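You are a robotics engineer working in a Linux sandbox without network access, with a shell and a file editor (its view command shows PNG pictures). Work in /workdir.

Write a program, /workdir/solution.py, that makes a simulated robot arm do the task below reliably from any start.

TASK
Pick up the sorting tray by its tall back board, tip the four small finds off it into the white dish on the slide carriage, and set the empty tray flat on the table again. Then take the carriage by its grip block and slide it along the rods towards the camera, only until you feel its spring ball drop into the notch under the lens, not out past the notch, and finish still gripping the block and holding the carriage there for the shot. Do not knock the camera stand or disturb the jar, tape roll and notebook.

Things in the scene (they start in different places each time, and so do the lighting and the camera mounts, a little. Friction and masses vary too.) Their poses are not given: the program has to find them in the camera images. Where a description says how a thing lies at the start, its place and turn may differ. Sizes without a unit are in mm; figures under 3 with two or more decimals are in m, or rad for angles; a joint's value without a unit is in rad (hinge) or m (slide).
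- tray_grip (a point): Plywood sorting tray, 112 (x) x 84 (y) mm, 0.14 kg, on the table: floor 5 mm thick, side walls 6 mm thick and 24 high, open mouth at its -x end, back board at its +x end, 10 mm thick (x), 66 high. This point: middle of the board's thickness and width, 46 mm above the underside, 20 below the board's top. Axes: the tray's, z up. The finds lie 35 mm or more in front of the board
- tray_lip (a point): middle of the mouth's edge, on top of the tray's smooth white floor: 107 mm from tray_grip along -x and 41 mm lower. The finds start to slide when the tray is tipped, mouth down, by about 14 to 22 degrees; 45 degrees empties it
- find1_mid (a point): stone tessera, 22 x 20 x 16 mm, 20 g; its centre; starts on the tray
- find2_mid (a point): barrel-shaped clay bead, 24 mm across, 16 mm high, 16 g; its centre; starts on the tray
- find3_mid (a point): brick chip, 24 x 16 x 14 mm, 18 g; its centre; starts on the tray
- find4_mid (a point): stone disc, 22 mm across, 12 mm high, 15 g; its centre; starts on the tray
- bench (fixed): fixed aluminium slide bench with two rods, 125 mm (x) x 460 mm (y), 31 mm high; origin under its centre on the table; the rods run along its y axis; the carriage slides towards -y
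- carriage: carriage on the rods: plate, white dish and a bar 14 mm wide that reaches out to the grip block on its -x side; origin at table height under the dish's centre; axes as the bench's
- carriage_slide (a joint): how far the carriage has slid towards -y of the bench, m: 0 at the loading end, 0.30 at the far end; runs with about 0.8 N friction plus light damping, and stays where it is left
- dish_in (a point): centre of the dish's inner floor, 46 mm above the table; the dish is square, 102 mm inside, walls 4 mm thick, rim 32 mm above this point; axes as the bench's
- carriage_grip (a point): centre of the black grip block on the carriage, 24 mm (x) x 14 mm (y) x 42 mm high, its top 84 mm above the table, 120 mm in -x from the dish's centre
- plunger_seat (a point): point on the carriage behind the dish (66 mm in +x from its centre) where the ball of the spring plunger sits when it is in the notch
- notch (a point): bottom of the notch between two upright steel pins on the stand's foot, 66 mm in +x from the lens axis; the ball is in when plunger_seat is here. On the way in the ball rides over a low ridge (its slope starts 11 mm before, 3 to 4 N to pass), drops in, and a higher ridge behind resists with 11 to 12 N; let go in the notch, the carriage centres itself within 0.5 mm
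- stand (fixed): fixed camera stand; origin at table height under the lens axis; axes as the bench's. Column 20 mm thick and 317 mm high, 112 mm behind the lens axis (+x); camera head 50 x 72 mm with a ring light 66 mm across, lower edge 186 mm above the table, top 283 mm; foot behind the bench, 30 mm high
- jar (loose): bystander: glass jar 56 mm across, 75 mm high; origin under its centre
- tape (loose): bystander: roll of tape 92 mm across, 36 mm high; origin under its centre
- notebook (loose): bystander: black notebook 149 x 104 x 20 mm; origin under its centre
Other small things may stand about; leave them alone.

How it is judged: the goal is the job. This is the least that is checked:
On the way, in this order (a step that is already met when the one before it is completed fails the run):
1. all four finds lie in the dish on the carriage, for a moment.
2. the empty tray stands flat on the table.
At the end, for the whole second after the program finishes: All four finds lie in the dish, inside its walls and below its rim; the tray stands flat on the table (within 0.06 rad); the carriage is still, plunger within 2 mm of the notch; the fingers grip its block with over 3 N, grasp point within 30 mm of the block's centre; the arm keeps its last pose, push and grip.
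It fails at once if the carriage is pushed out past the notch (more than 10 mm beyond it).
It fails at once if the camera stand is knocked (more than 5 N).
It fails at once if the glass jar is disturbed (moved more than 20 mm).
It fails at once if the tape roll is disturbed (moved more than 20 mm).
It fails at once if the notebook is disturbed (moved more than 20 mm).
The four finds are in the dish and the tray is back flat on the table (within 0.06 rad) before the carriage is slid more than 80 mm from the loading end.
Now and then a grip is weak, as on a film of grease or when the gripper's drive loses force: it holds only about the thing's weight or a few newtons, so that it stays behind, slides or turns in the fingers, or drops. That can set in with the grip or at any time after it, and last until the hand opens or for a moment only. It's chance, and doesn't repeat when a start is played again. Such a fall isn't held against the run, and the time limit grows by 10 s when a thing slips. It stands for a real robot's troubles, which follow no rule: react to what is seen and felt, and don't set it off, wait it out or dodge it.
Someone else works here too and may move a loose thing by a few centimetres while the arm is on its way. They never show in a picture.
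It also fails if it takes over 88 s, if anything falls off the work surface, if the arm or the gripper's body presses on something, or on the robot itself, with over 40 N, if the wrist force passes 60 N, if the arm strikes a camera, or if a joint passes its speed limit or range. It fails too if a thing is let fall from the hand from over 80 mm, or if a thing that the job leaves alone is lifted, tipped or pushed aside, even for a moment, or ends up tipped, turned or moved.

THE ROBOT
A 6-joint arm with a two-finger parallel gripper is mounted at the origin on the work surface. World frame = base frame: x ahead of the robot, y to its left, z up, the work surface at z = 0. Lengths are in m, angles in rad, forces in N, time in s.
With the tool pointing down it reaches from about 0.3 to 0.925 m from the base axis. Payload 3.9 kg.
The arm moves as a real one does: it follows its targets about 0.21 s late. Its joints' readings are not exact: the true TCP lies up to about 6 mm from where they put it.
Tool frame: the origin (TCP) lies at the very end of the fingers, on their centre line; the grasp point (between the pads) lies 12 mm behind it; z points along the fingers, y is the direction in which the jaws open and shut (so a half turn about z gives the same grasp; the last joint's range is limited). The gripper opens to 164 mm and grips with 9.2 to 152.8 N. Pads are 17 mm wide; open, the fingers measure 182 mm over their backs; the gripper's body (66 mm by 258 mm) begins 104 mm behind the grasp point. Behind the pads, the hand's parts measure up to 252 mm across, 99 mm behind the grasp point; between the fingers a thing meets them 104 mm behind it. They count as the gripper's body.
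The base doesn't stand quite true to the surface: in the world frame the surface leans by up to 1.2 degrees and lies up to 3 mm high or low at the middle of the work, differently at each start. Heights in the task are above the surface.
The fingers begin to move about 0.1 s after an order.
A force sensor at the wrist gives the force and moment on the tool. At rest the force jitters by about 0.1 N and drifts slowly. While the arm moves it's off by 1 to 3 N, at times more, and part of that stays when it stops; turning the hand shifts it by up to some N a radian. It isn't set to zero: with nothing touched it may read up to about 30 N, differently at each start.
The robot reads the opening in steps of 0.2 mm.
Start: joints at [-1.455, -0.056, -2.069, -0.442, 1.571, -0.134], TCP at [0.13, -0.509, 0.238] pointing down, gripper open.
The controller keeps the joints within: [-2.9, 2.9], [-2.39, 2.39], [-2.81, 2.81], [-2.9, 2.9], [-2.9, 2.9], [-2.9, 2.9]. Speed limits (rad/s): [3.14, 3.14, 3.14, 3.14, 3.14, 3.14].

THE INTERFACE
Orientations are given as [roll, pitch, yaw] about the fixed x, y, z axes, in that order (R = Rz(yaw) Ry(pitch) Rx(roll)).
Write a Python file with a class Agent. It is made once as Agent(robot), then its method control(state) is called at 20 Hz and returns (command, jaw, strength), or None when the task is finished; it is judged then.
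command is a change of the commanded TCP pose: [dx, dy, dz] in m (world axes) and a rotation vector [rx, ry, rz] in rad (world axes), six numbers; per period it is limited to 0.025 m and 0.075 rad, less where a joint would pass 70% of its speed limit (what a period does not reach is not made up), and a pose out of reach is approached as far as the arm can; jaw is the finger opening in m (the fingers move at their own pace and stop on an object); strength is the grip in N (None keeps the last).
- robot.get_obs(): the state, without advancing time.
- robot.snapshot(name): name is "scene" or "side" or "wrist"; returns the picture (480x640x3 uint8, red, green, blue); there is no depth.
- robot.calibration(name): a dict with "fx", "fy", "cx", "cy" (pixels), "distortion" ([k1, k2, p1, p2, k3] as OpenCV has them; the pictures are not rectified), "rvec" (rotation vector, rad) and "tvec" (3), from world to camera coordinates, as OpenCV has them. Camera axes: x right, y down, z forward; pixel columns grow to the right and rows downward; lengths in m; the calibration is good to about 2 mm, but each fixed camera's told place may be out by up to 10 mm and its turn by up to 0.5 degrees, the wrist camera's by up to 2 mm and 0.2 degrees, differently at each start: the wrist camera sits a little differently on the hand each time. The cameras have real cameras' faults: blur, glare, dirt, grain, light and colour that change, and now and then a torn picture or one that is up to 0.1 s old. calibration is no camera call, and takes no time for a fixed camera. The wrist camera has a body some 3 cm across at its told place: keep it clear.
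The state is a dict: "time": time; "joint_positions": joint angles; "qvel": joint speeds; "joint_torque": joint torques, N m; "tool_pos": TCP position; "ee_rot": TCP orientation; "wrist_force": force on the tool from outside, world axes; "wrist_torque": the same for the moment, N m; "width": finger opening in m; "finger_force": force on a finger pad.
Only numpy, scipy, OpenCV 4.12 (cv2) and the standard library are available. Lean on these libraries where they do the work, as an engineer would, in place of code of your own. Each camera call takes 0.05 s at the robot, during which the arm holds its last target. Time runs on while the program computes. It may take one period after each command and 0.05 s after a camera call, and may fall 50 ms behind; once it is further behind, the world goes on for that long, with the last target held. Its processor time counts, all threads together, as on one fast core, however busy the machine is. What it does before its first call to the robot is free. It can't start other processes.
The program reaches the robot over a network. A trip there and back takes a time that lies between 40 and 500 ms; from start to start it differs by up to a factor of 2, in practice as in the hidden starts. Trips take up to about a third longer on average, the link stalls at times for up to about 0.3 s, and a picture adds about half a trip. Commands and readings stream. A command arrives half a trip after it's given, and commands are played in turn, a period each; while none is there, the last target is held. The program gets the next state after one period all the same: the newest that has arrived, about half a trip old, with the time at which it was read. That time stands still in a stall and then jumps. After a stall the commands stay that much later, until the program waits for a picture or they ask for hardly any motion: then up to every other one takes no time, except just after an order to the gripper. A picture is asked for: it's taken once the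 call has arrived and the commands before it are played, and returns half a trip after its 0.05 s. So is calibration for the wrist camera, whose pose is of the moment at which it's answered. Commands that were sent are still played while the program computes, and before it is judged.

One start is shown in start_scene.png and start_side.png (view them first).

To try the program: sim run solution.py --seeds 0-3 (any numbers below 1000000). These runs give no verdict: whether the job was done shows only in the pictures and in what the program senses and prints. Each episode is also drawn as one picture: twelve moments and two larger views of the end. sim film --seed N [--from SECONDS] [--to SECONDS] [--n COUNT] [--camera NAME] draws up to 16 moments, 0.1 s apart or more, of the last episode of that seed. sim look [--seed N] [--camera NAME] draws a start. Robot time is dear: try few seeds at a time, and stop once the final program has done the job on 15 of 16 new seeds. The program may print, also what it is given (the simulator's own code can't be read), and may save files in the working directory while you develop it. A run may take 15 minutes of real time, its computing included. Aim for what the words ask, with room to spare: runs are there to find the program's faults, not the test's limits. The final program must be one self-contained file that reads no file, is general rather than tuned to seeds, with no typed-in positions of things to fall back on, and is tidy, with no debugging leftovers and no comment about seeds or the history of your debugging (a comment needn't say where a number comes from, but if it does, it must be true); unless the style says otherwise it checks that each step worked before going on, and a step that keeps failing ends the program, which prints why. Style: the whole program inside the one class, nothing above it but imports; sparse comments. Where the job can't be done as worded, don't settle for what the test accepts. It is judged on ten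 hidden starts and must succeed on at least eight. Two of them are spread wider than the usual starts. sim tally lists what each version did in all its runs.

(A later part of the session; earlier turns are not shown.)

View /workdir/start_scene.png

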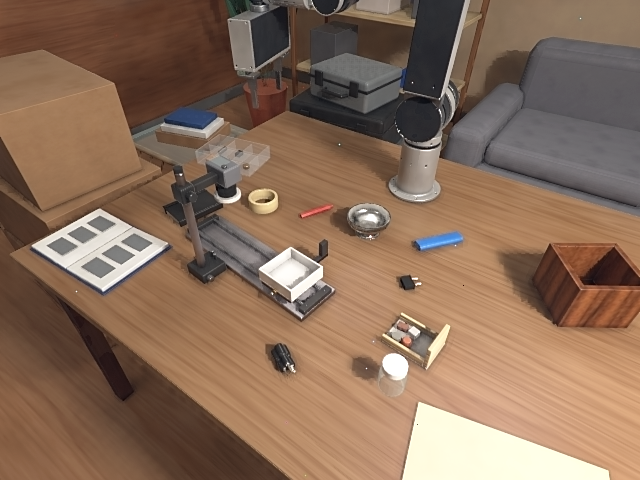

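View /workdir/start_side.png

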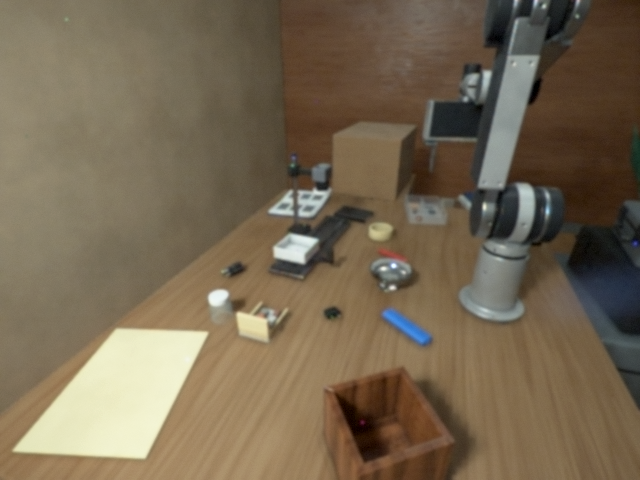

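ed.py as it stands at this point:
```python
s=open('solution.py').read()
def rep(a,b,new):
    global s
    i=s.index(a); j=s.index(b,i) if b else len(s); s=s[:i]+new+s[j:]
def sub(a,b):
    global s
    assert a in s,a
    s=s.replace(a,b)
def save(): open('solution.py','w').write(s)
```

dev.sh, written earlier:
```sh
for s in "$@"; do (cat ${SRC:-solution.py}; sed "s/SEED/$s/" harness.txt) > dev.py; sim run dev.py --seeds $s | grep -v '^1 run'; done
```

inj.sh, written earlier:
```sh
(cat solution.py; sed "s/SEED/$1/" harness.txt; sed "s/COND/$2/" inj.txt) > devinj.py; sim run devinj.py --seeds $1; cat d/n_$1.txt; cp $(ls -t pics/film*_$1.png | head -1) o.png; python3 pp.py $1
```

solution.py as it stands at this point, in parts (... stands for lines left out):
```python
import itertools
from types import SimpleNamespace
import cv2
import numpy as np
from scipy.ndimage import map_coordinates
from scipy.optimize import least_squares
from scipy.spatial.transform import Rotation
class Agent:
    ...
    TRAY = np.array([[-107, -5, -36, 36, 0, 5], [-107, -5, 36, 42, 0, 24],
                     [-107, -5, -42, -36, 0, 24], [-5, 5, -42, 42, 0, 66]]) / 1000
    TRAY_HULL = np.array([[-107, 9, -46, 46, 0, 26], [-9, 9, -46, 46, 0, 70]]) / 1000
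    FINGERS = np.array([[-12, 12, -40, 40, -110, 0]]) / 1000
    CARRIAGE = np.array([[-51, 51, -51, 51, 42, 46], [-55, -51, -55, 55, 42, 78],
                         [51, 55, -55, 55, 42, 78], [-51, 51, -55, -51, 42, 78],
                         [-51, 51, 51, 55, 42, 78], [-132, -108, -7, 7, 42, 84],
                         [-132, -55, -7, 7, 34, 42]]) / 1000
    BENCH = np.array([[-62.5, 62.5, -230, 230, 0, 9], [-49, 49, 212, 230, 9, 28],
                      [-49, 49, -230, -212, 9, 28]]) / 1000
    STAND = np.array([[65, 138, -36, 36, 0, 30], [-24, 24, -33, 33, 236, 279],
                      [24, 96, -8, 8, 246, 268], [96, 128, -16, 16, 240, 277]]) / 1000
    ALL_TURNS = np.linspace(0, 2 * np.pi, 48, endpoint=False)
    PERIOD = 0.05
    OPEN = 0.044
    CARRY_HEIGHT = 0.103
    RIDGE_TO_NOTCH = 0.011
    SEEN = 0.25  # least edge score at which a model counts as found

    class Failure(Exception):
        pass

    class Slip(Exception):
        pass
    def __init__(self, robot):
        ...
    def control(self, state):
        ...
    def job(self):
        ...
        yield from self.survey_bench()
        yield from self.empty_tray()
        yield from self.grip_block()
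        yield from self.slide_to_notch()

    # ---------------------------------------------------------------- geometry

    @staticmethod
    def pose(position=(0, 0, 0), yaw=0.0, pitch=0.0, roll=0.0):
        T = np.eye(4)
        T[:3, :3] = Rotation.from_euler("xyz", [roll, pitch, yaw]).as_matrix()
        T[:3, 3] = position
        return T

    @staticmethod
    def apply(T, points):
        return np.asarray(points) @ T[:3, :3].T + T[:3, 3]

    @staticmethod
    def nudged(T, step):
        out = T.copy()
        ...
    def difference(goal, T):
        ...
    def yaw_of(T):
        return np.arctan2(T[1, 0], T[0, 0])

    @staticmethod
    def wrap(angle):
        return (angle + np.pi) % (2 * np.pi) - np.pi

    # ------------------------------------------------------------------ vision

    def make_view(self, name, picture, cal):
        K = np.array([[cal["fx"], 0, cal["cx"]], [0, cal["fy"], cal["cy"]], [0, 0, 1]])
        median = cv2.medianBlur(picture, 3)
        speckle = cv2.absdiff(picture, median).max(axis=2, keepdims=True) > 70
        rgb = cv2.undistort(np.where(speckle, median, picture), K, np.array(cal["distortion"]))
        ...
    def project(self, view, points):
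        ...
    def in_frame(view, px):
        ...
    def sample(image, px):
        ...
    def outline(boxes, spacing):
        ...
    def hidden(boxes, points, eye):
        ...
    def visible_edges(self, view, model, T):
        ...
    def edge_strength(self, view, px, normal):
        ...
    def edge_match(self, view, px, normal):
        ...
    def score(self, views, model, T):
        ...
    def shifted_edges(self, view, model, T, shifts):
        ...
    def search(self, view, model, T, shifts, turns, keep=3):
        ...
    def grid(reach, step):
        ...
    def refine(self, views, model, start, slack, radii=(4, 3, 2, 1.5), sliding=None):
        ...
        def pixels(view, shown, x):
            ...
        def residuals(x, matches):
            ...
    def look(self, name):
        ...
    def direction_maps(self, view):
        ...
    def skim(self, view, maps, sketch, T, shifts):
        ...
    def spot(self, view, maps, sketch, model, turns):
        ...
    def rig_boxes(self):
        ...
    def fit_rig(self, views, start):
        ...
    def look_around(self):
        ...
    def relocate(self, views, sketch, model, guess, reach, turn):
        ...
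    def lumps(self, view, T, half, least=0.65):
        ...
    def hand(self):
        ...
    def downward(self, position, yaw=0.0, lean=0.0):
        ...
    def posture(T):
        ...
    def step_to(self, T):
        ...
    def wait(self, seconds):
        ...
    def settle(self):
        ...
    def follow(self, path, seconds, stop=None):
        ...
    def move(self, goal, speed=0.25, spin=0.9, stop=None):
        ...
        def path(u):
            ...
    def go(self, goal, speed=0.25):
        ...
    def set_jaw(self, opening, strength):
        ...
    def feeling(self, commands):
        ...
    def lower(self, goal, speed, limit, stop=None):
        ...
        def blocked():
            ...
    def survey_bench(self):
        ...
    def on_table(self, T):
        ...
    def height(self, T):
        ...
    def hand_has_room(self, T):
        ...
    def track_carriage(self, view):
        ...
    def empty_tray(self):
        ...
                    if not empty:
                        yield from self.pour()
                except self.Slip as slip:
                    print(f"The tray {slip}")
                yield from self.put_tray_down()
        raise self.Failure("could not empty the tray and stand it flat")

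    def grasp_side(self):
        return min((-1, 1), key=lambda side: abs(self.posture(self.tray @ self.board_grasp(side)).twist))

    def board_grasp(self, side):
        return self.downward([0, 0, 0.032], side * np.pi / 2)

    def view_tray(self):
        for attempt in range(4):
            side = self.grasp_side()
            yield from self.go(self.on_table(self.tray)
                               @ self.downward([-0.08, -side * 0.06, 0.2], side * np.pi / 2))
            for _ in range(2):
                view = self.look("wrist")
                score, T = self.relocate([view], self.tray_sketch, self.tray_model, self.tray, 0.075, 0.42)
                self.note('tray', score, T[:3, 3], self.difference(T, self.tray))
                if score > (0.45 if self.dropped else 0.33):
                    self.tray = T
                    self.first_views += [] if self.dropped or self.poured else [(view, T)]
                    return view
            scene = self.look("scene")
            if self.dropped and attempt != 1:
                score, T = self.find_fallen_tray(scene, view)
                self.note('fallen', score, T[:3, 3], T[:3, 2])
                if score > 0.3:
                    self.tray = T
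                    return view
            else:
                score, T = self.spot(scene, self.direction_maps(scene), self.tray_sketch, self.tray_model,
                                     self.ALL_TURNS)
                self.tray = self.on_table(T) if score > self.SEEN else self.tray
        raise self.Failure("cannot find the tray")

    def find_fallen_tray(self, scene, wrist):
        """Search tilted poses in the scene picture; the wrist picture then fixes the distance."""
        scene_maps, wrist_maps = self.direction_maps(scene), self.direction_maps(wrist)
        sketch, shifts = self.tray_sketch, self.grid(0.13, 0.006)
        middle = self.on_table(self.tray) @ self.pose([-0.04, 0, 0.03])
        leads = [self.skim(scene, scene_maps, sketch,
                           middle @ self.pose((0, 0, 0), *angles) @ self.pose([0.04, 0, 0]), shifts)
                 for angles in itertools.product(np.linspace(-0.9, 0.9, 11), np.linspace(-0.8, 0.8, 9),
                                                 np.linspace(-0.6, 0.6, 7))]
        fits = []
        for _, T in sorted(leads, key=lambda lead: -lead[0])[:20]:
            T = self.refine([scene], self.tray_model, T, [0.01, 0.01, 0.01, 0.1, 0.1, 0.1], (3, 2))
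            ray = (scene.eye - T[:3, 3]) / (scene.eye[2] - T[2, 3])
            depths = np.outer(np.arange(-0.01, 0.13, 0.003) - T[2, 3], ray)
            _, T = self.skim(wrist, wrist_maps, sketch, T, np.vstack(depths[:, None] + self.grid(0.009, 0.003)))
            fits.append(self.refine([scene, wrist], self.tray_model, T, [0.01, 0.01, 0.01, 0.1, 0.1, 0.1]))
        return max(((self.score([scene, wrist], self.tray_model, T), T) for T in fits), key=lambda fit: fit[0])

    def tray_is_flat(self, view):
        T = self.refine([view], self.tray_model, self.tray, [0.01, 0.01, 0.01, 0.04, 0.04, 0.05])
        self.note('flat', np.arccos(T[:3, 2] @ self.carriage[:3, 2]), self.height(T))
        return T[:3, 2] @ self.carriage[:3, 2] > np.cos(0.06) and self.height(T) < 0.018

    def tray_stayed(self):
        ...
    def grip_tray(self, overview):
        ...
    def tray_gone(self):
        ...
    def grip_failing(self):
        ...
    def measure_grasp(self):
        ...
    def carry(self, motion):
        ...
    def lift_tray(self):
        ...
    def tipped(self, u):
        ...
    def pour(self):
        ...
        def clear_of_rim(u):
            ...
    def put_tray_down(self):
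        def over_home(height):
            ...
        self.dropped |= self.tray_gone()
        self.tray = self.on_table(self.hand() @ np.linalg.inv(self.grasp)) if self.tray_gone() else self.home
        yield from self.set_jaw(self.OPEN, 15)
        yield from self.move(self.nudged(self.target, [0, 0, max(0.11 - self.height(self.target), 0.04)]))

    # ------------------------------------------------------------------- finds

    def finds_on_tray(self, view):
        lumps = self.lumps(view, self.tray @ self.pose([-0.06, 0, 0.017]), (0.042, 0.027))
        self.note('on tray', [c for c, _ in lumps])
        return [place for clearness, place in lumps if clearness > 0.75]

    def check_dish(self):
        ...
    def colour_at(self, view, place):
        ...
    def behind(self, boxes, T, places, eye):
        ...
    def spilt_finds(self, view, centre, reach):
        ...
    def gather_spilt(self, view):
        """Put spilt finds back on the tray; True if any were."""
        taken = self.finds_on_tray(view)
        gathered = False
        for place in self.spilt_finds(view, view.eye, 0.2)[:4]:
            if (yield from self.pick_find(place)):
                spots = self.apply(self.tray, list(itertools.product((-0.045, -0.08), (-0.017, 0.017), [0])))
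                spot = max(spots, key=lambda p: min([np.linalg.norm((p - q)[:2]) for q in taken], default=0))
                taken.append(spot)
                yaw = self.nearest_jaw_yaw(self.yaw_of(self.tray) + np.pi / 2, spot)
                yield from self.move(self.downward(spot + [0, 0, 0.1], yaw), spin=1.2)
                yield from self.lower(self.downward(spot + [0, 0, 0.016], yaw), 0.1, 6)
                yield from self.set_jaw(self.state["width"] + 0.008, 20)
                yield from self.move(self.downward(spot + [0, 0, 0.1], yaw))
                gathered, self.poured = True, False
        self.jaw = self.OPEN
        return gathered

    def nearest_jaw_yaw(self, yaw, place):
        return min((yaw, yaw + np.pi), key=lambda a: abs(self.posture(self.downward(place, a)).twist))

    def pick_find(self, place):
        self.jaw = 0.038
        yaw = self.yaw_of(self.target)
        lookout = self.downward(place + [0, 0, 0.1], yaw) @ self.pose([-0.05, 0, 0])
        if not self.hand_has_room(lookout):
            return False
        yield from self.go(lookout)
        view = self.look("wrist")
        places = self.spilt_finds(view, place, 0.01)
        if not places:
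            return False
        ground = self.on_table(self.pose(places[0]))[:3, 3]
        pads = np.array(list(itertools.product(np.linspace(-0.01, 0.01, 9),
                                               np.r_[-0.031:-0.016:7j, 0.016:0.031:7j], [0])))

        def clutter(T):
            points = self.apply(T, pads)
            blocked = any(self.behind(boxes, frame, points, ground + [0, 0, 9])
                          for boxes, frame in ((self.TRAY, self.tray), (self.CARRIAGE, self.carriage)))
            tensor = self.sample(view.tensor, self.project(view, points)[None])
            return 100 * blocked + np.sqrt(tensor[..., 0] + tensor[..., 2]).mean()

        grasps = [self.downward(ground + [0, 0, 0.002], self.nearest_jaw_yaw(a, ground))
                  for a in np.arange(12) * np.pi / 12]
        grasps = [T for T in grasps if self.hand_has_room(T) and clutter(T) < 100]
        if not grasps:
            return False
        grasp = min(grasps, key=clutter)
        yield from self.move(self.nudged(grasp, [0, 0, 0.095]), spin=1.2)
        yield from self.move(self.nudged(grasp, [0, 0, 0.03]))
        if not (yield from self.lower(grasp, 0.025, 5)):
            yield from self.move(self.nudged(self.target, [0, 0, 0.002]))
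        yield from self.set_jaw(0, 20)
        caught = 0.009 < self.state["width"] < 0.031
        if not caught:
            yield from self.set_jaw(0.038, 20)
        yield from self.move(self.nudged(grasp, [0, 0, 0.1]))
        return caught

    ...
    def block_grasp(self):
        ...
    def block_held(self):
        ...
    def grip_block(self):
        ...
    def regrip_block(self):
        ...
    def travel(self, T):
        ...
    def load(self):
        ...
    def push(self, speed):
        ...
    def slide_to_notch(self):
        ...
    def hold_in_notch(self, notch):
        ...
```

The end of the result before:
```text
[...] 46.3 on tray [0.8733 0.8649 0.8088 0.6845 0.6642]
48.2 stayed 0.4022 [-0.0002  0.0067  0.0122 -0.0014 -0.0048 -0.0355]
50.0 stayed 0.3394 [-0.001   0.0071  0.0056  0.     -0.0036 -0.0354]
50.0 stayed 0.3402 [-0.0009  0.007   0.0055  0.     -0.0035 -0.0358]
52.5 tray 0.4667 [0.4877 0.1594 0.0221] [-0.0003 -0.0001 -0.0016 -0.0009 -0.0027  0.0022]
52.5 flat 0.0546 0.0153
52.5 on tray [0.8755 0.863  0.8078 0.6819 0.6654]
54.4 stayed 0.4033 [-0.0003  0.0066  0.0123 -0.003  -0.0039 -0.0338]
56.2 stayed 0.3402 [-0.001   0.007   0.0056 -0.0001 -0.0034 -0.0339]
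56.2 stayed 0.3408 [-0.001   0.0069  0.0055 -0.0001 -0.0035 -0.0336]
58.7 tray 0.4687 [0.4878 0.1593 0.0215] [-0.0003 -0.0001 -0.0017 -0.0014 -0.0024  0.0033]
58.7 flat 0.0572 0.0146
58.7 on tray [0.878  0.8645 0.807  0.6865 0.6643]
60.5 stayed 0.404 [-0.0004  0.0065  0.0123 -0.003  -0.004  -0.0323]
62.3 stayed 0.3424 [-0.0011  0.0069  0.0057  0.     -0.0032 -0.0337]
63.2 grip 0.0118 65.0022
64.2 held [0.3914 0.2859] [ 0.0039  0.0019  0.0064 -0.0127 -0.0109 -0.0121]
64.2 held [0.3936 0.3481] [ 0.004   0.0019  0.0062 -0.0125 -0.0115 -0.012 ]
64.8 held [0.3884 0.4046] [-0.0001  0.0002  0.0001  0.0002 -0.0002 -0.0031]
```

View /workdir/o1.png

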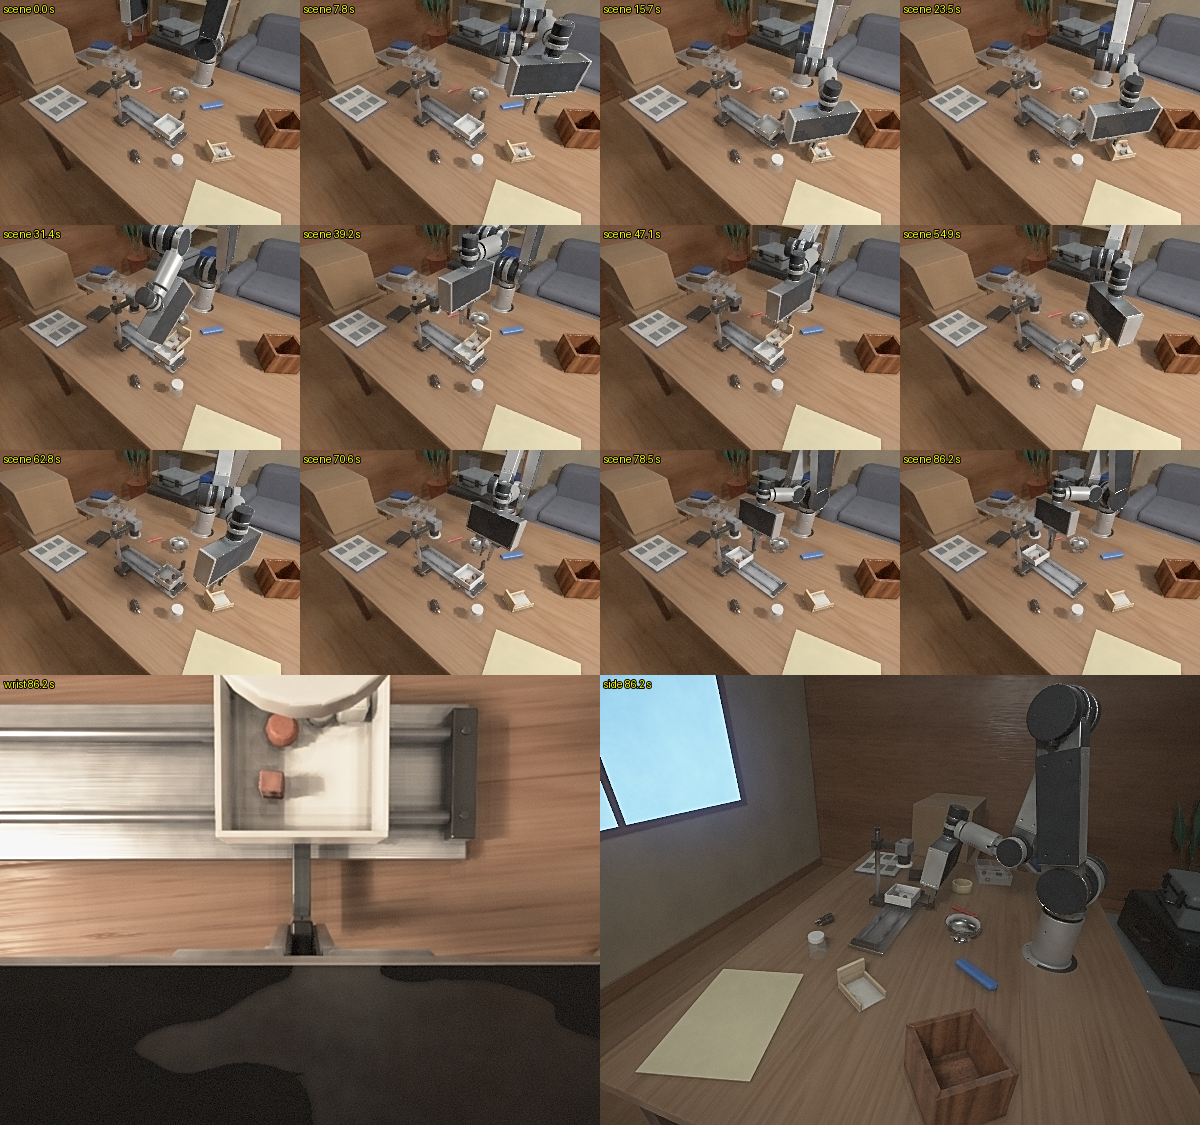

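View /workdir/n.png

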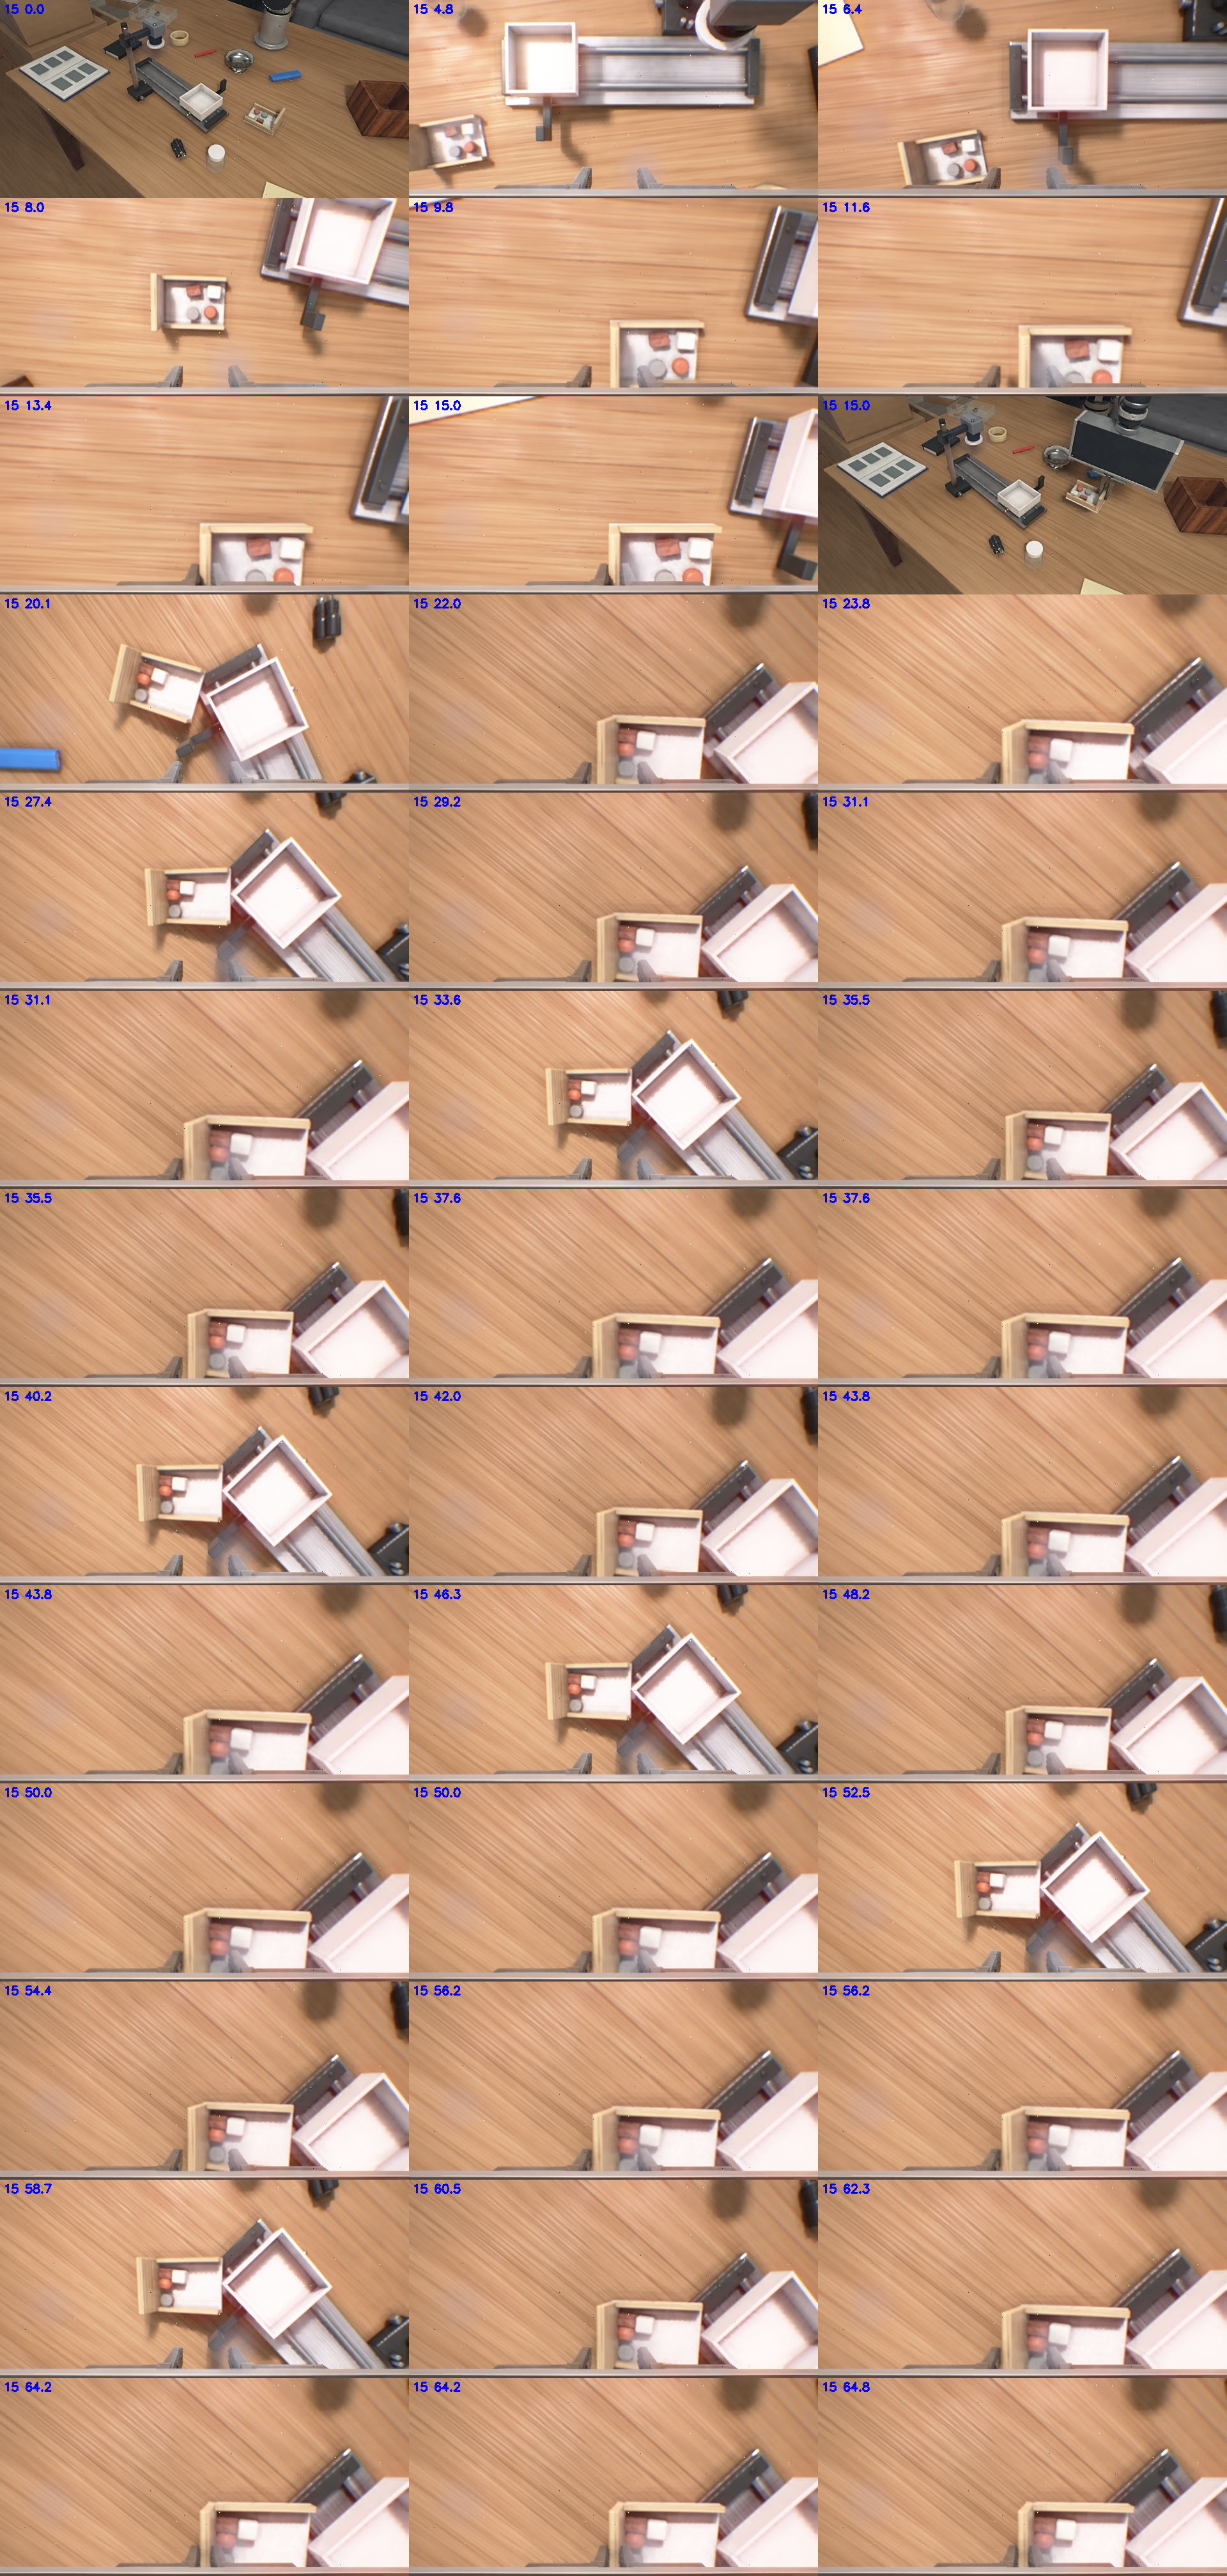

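```bash
cd /workdir; python3 - <<'E'
from ed import *
rep("    def grasp_side(","    def board_grasp(",'''    def grasp_side(self):
        return min((-1, 1), key=lambda side: max(abs(self.posture(T @ self.board_grasp(side)).twist)
                                                 for T in (self.tray, self.home)))

''')
rep("                if score > (0.45 if self.dropped","            else:\n                score, T = self.spot(",'''                if score > (0.93 * self.flat_score if self.dropped else 0.33):
                    if not (self.dropped or self.poured):
                        self.first_views.append((view, T))
                        self.flat_score = score
                    self.tray = T
                    return view
            scene = self.look("scene")
            if self.dropped and attempt != 1:
                score, T = self.find_fallen_tray(scene, view, T)
                self.note('fallen', score, T[:3, 3], T[:3, 2])
                if score > 0.3:
                    self.tray = T
                    return view
''')
sub("def find_fallen_tray(self, scene, wrist):","def find_fallen_tray(self, scene, wrist, guess):")
sub('''        fits = []
        for _, T in sorted(leads, key=lambda lead: -lead[0])[:20]:''','''        slack = [0.01, 0.01, 0.01, 0.1, 0.1, 0.1]
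        fits = [self.refine([scene, wrist], self.tray_model, guess, slack)]
        for _, T in sorted(leads, key=lambda lead: -lead[0])[:20]:''')
sub("T, [0.01, 0.01, 0.01, 0.1, 0.1, 0.1]","T, slack")
save()
E
bash inj.sh 15 "st['tool_pos'][2]>0.1 and abs(st['tool_pos'][1]-s.tipped(0)[1,3])<0.19"
cat > spill.txt <<'E'

_B2 = Agent
class Agent(_B2):
    done = False
    def lift_tray(s):
        if s.done: return (yield from super().lift_tray())
        s.done = True
        P = lambda a, b: s.tray @ s.pose([-0.107 + b, 0, 0.008], 0, -a) @ s.pose([0.107, 0, 0]) @ s.grasp
        yield from s.move(P(0.31, 0)); yield from s.wait(0.4); yield from s.move(P(0, 0.025)); s.dropped = True
        s.home = s.home @ s.pose([0.025, 0, 0])
        raise s.Slip('spilt by the test harness')
E
sed 's/inj.txt/spill.txt/' inj.sh > spill.sh; bash spill.sh 33 x
```

View /workdir/n.png

```text
seed 15: ran (65.54 s, 5.59 s of it while the program computed)
  peaks (forces smoothed over 0.04 s; joint_speed as a share of its limit): {'wrist_N': 18.18, 'joint_speed': 0.63}
  printed:
    inject 15.9417
    The tray is held too weakly
    The carriage is held in the notch
seed 15 drawn, picture: /workdir/pics/film_21_15.png
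1 run
6.2 rig [0.5082 0.4778] [0.6044 0.0219 0.0033] [ 0.0024 -0.0076  1.    ] [-0.146  -0.2385] [-0.1461 -0.2431]
7.8 tray 0.5592 [0.492  0.2739 0.0086] [ 0.0035 -0.0048  0.0031  0.0016 -0.0015 -0.0338]
7.8 flat 0.0178 0.0044
9.6 stayed 0.5309 [ 0.0003  0.0005 -0.0008  0.0024 -0.0042 -0.0005]
11.4 stayed 0.501 [ 0.0001  0.0001 -0.0004  0.0015 -0.0056  0.0001]
12.3 grip 0.0096 69.9989
13.2 held [0.5024 0.4541] [ 0.0004  0.001  -0.0002  0.0013 -0.0201 -0.0015]
14.8 held [0.4975 0.4962] [ 0.0002  0.0006 -0.001  -0.0004 -0.0142  0.0007]
14.8 track 0.5491 0.5491 0.0
19.9 tray 0.4896 [0.4774 0.1677 0.0143] [-0.0083  0.0482  0.01   -0.0012 -0.0016 -0.2675]
19.9 tray 0.4889 [0.4774 0.1679 0.0143] [-0.0083  0.0483  0.01   -0.0011 -0.0012 -0.2686]
19.9 fallen 0.5313 [0.4811 0.1645 0.0042] [-0.1935  0.2059  0.9592]
19.9 flat 0.289 0.0017
24.1 stayed 0.5417 [-0.0009  0.0038  0.0058  0.0098 -0.0126  0.0119]
26.0 stayed 0.465 [-0.0005  0.0024  0.0037  0.0011 -0.0051  0.0023]
26.9 grip 0.0096 69.9991
27.8 held [0.4771 0.4387] [ 0.0008  0.0011  0.0018  0.0038 -0.0184  0.0054]
29.4 held [0.459 0.456] [ 0.0008  0.001   0.0021  0.0017 -0.0083  0.0004]
29.4 track 0.4969 0.4969 0.0005
31.3 held [0.3884 0.4365] [-0.0003  0.0008  0.0003  0.0118 -0.0026  0.0012]
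36.8 held [0.4044 0.4145] [ 0.0006  0.001   0.0001  0.0082 -0.0105 -0.0001]
39.6 held [0.4744 0.4303] [ 0.0012  0.0006  0.0025 -0.0053 -0.0093 -0.0016]
46.6 tray 0.5601 [0.4938 0.2745 0.009 ] [ 0.0017  0.0003  0.0016  0.0012 -0.0034  0.0246]
46.6 flat 0.0348 0.0052
46.6 on tray []
46.6 on tray []
48.4 track 0.5189 0.5134 -0.0005
48.4 dish 5.0
48.4 on tray []
50.0 track 0.5191 0.5096 -0.0005
63.4 notch 0.0012 0.0108 0.8076
64.2 held 0.0001 [-1.487   4.3762 10.7018] 13.9963
seed 33: ran (88.17 s, 3.88 s of it while the program computed)
  peaks (forces smoothed over 0.04 s; joint_speed as a share of its limit): {'wrist_N': 22.44, 'joint_speed': 0.52}
  printed:
    The tray spilt by the test harness
    The carriage is held in the notch
seed 33 drawn, picture: /workdir/pics/film_22_33.png
1 run
6.2 rig [0.5375 0.5112] [ 0.5771 -0.0182  0.0023] [0.0164 0.0129 0.9998] [-0.1537 -0.2355] [-0.1549 -0.2416]
9.3 tray 0.6307 [0.4832 0.3241 0.0024] [ 0.0066 -0.0012  0.0029 -0.0002 -0.0015  0.0031]
9.3 flat 0.0058 0.0028
11.0 stayed 0.6157 [-0.0009  0.0004  0.0003  0.0021 -0.0026 -0.0002]
12.9 stayed 0.5201 [-0.0008  0.001   0.0019  0.0027 -0.0001 -0.0053]
13.9 grip 0.0096 69.99
16.1 held [0.5068 0.4804] [ 0.0006  0.0014  0.0004  0.0131  0.0007 -0.0045]
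21.5 tray 0.6075 [0.4607 0.3194 0.0021] [ 0.0024  0.0004  0.0008  0.     -0.0005  0.0005]
21.5 flat 0.0098 0.0017
21.5 on tray [0.7259 0.7046]
21.5 spilt 0.8868 [0.6185 0.3379 0.011 ] 1.2425 1.6061 2.2125
21.5 spilt 0.7256 [0.6255 0.3719 0.0105] 1.0318 0.8324 0.8837
23.2 spilt 0.9003 [0.6175 0.3379 0.0111] 1.233 1.5893 2.2025
32.2 spilt 0.789 [0.6245 0.3709 0.0105] 1.0021 0.7999 0.8492
44.0 tray 0.6025 [0.4608 0.3194 0.0018] [ 0.0001 -0.     -0.0002 -0.0001 -0.0025 -0.    ]
44.0 flat 0.0217 0.0002
44.0 on tray [0.863  0.7976 0.7444 0.6961 0.6733 0.6575]
45.9 stayed 0.5706 [-0.0012  0.0005  0.      0.003  -0.0007 -0.0003]
47.8 stayed 0.49 [-0.0007  0.0008  0.0023  0.0034  0.0012 -0.0044]
48.7 grip 0.0096 70.0006
49.7 held [0.503  0.4804] [ 0.0008  0.0016  0.0022  0.014   0.004  -0.0042]
51.3 held [0.5122 0.478 ] [ 0.001   0.0013  0.002   0.0162  0.004  -0.0036]
51.3 track 0.3299 0.3282 -0.0005
54.3 held [0.4793 0.447 ] [ 0.0011  0.0006  0.0018  0.0207 -0.0006 -0.0011]
59.8 held [0.4809 0.4809] [ 0.0014  0.0009  0.001   0.0199 -0.0048  0.0003]
63.0 held [0.5372 0.5372] [ 0.0008  0.0014  0.0014  0.0154  0.0023 -0.0029]
68.0 tray 0.6268 [0.4628 0.3202 0.0016] [ 0.0025  0.001   0.0021 -0.0006  0.0003 -0.0027]
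68.0 flat 0.0089 0.0027
68.0 on tray []
68.0 on tray []
71.1 track 0.5581 0.5508 0.0005
71.1 dish 6.0
71.1 on tray []
72.8 track 0.5371 0.5308 0.0005
86.0 notch -0.0006 0.0108 0.8467
86.8 held 0.0001 [-0.9555  4.4521  9.4746] 14.0004
```

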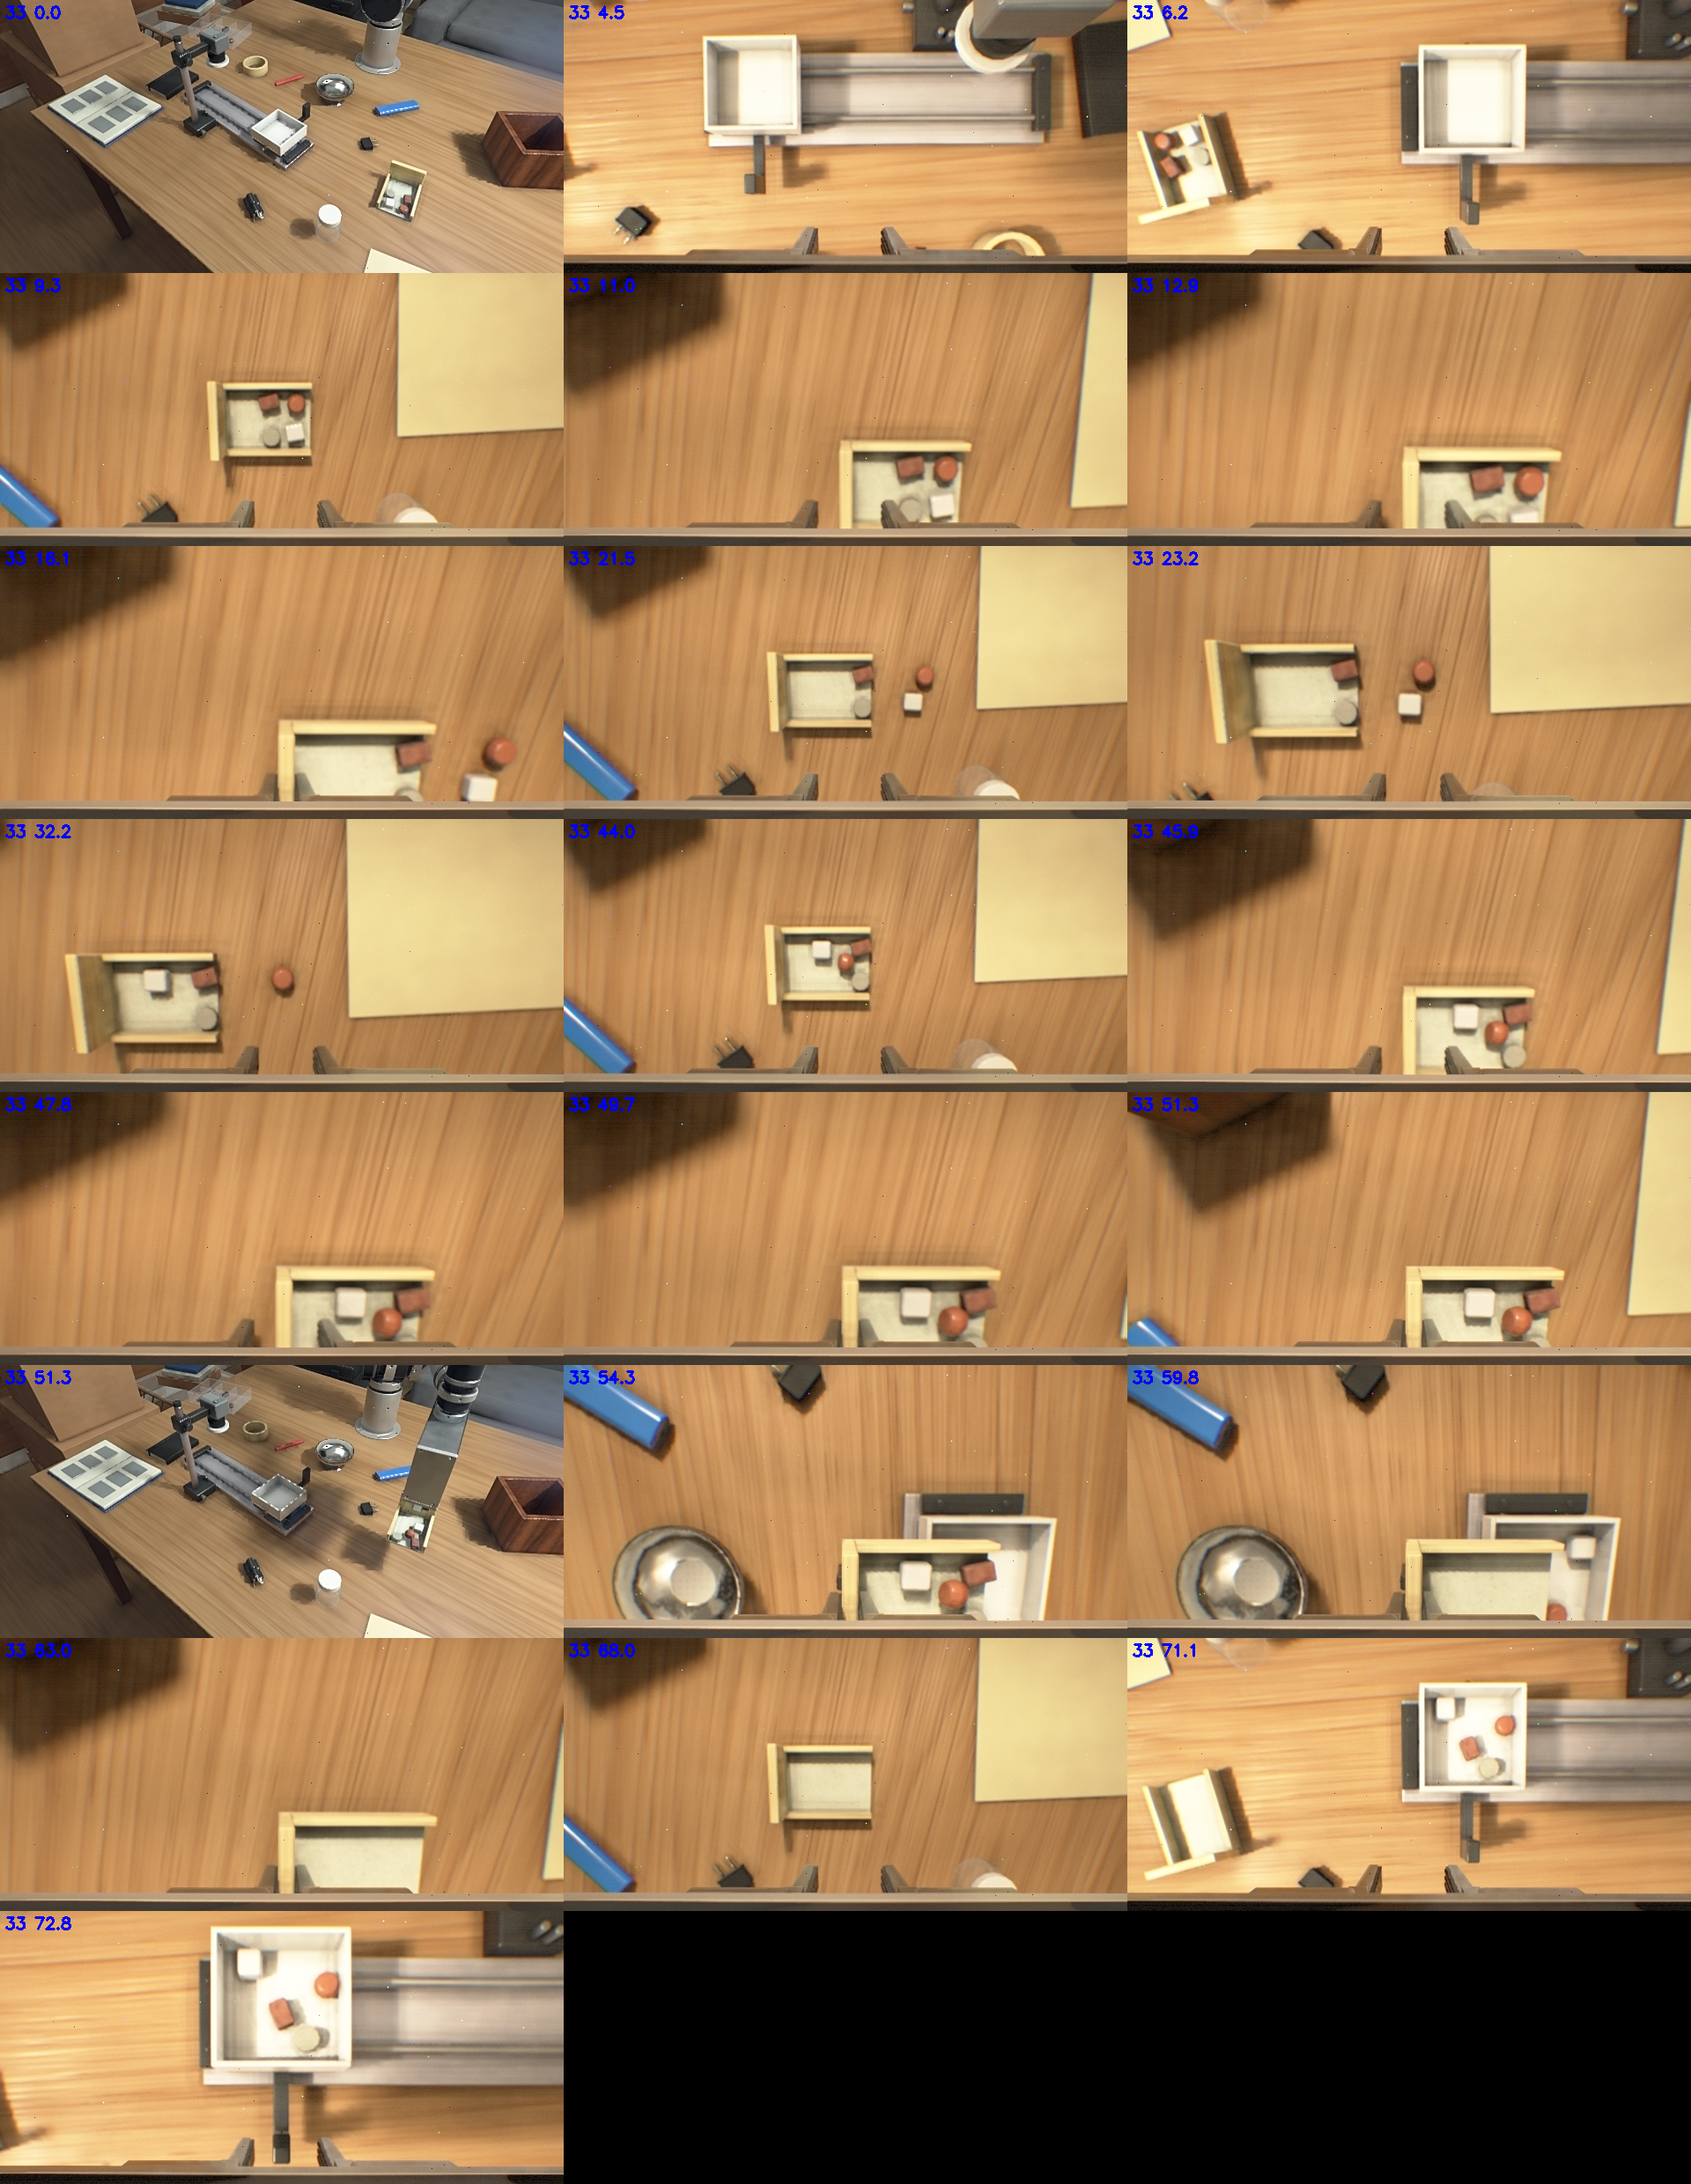

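```bash
cd /workdir; python3 - <<'E'
from ed import *
rep("    def nearest_jaw_yaw(","    def pick_find(",'''    def nearest_jaw_yaw(self, yaw, place):
        now = self.posture(self.target).twist
        twists = {a: self.posture(self.downward(place, a)).twist for a in (yaw, yaw + np.pi)}
        return min((a for a in twists if abs(twists[a]) < 2.6), key=lambda a: abs(twists[a] - now))

''')
sub("grasp = min(grasps, key=clutter)","grasp = min(grasps, key=lambda T: clutter(T) + 0.5 * abs(self.difference(T, self.target)[5]))")
sub("def finds_on_tray(self, view):","def finds_on_tray(self, view, least=0.75):")
sub("if clearness > 0.75]","if clearness > least]")
sub("taken = self.finds_on_tray(view)","taken = self.finds_on_tray(view, 0.69)")
sub("spin=1.2)","spin=1.35)")
sub("[0.01, 0.01, 0.01, 0.04, 0.04, 0.05]","[0.01, 0.01, 0.01, 0.025, 0.025, 0.05]")
sub("# least edge score at which a model counts as found","# least edge score of a model that is found")
rep("    @staticmethod\n    def wrap(","    # ------------------------------------------------------------------ vision","")
save()
E
cat > mv.txt <<'E'

_B2 = Agent
class Agent(_B2):
    done = False
    def grip_tray(s, v):
        if not s.done: s.tray = s.tray @ s.pose([0.03, -0.025, 0], 0.15)
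        s.done = True
        return (yield from super().grip_tray(v))
E
sed 's/inj.txt/mv.txt/' inj.sh > mv.sh; bash mv.sh 0 x; bash dev.sh 16 23 28 34; grep -E "flat|on tray|dish|notch" d/n_{16,23,28,34}.txt
```

```text
seed 0: ran (56.61 s, 3.33 s of it while the program computed)
  peaks (forces smoothed over 0.04 s; joint_speed as a share of its limit): {'wrist_N': 18.91, 'joint_speed': 0.49}
  printed:
    The carriage is held in the notch
seed 0 drawn, picture: /workdir/pics/film_23_0.png
1 run
6.5 rig [0.4224 0.4372] [0.5496 0.1056 0.0113] [ 0.0155 -0.0023  0.9999] [-0.1437 -0.2073] [-0.1434 -0.208 ]
8.4 tray 0.5623 [0.3923 0.4542 0.0157] [ 0.0262 -0.0044  0.0007  0.0006 -0.0048  0.0015]
8.4 flat 0.0184 -0.0001
10.3 stayed 0.3481 [ 0.0035 -0.0373  0.0002  0.0029 -0.0008 -0.1446]
10.3 stayed 0.3506 [ 0.0035 -0.0373  0.0005  0.0029 -0.0007 -0.1453]
12.7 tray 0.5614 [0.3934 0.4544 0.0158] [ 0.005  -0.0386 -0.0001 -0.0011 -0.0045 -0.1517]
12.7 flat 0.0268 0.0001
14.5 stayed 0.5375 [-0.0011  0.0009 -0.0011  0.0031  0.0001 -0.0008]
16.4 stayed 0.4466 [-0.0009 -0.0003  0.0012  0.0057 -0.0009  0.0031]
17.4 grip 0.0096 69.9987
18.3 held [0.4483 0.4483] [ 0.001  -0.0001  0.0025  0.0234 -0.0127  0.0004]
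19.9 held [0.4584 0.4584] [ 0.001  -0.0007  0.0009  0.0192 -0.0126  0.0025]
19.9 track 0.3582 0.3494 -0.001
22.9 held [0.4735 0.4789] [ 0.0009 -0.0001 -0.0009  0.0351  0.0062  0.0028]
28.6 held [0.468  0.4566] [0.0011 0.0004 0.0001 0.0321 0.003  0.0034]
32.0 held [0.4634 0.4634] [ 0.001  -0.0003  0.0018  0.019  -0.0137  0.0016]
37.9 tray 0.5294 [0.3941 0.4517 0.0154] [ 0.0015 -0.0027  0.0027  0.0005 -0.0001 -0.0004]
37.9 flat 0.0144 0.0012
37.9 on tray []
39.9 track 0.3892 0.3819 0.0005
39.9 dish 3.0
39.9 on tray []
41.6 track 0.3319 0.3275 -0.0005
54.4 notch 0.0011 0.0109 0.8134
55.2 held 0.0001 [-5.358   4.0431 10.7083] 14.0061
seed 16: ran (54.34 s, 2.57 s of it while the program computed)
  peaks (forces smoothed over 0.04 s; joint_speed as a share of its limit): {'wrist_N': 16.41, 'joint_speed': 0.53}
  printed:
    The carriage is held in the notch
seed 16 drawn, picture: /workdir/pics/film_24_16.png
seed 23: ran (51.25 s, 3.0 s of it while the program computed)
  peaks (forces smoothed over 0.04 s; joint_speed as a share of its limit): {'wrist_N': 15.6, 'joint_speed': 0.52}
  printed:
    The carriage is held in the notch
seed 23 drawn, picture: /workdir/pics/film_25_23.png
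seed 28: ran (52.78 s, 3.19 s of it while the program computed)
  peaks (forces smoothed over 0.04 s; joint_speed as a share of its limit): {'wrist_N': 26.53, 'joint_speed': 0.55}
  printed:
    The carriage is held in the notch
seed 28 drawn, picture: /workdir/pics/film_26_28.png
seed 34: ran (62.65 s, 3.35 s of it while the program computed)
  peaks (forces smoothed over 0.04 s; joint_speed as a share of its limit): {'wrist_N': 18.97, 'joint_speed': 0.54}
  printed:
    The tray is held too weakly
    The carriage is held in the notch
seed 34 drawn, picture: /workdir/pics/film_27_34.png
d/n_16.txt:8.2 flat 0.0048 0.0002
d/n_16.txt:34.5 flat 0.0165 0.0013
d/n_16.txt:34.5 on tray []
d/n_16.txt:36.5 dish 6.0
d/n_16.txt:52.1 notch 0.0028 0.0109 0.7193
d/n_23.txt:8.4 flat 0.022 0.0036
d/n_23.txt:32.8 flat 0.0241 0.0036
d/n_23.txt:32.8 on tray []
d/n_23.txt:34.4 dish 3.0
d/n_23.txt:34.4 on tray []
d/n_23.txt:49.1 notch 0.0011 0.0109 1.0399
d/n_28.txt:9.6 flat 0.0055 0.0022
d/n_28.txt:32.9 flat 0.0116 0.0035
d/n_28.txt:32.9 on tray []
d/n_28.txt:35.9 dish 3.0
d/n_28.txt:35.9 on tray []
d/n_28.txt:50.6 notch 0.0003 0.0109 0.7177
d/n_34.txt:7.7 flat 0.004 0.0045
d/n_34.txt:21.0 flat 0.0065 0.0054
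d/n_34.txt:44.8 flat 0.0038 0.0043
d/n_34.txt:44.8 on tray []
d/n_34.txt:46.5 dish 6.0
d/n_34.txt:60.5 notch -0.0007 0.0109 1.0787
```

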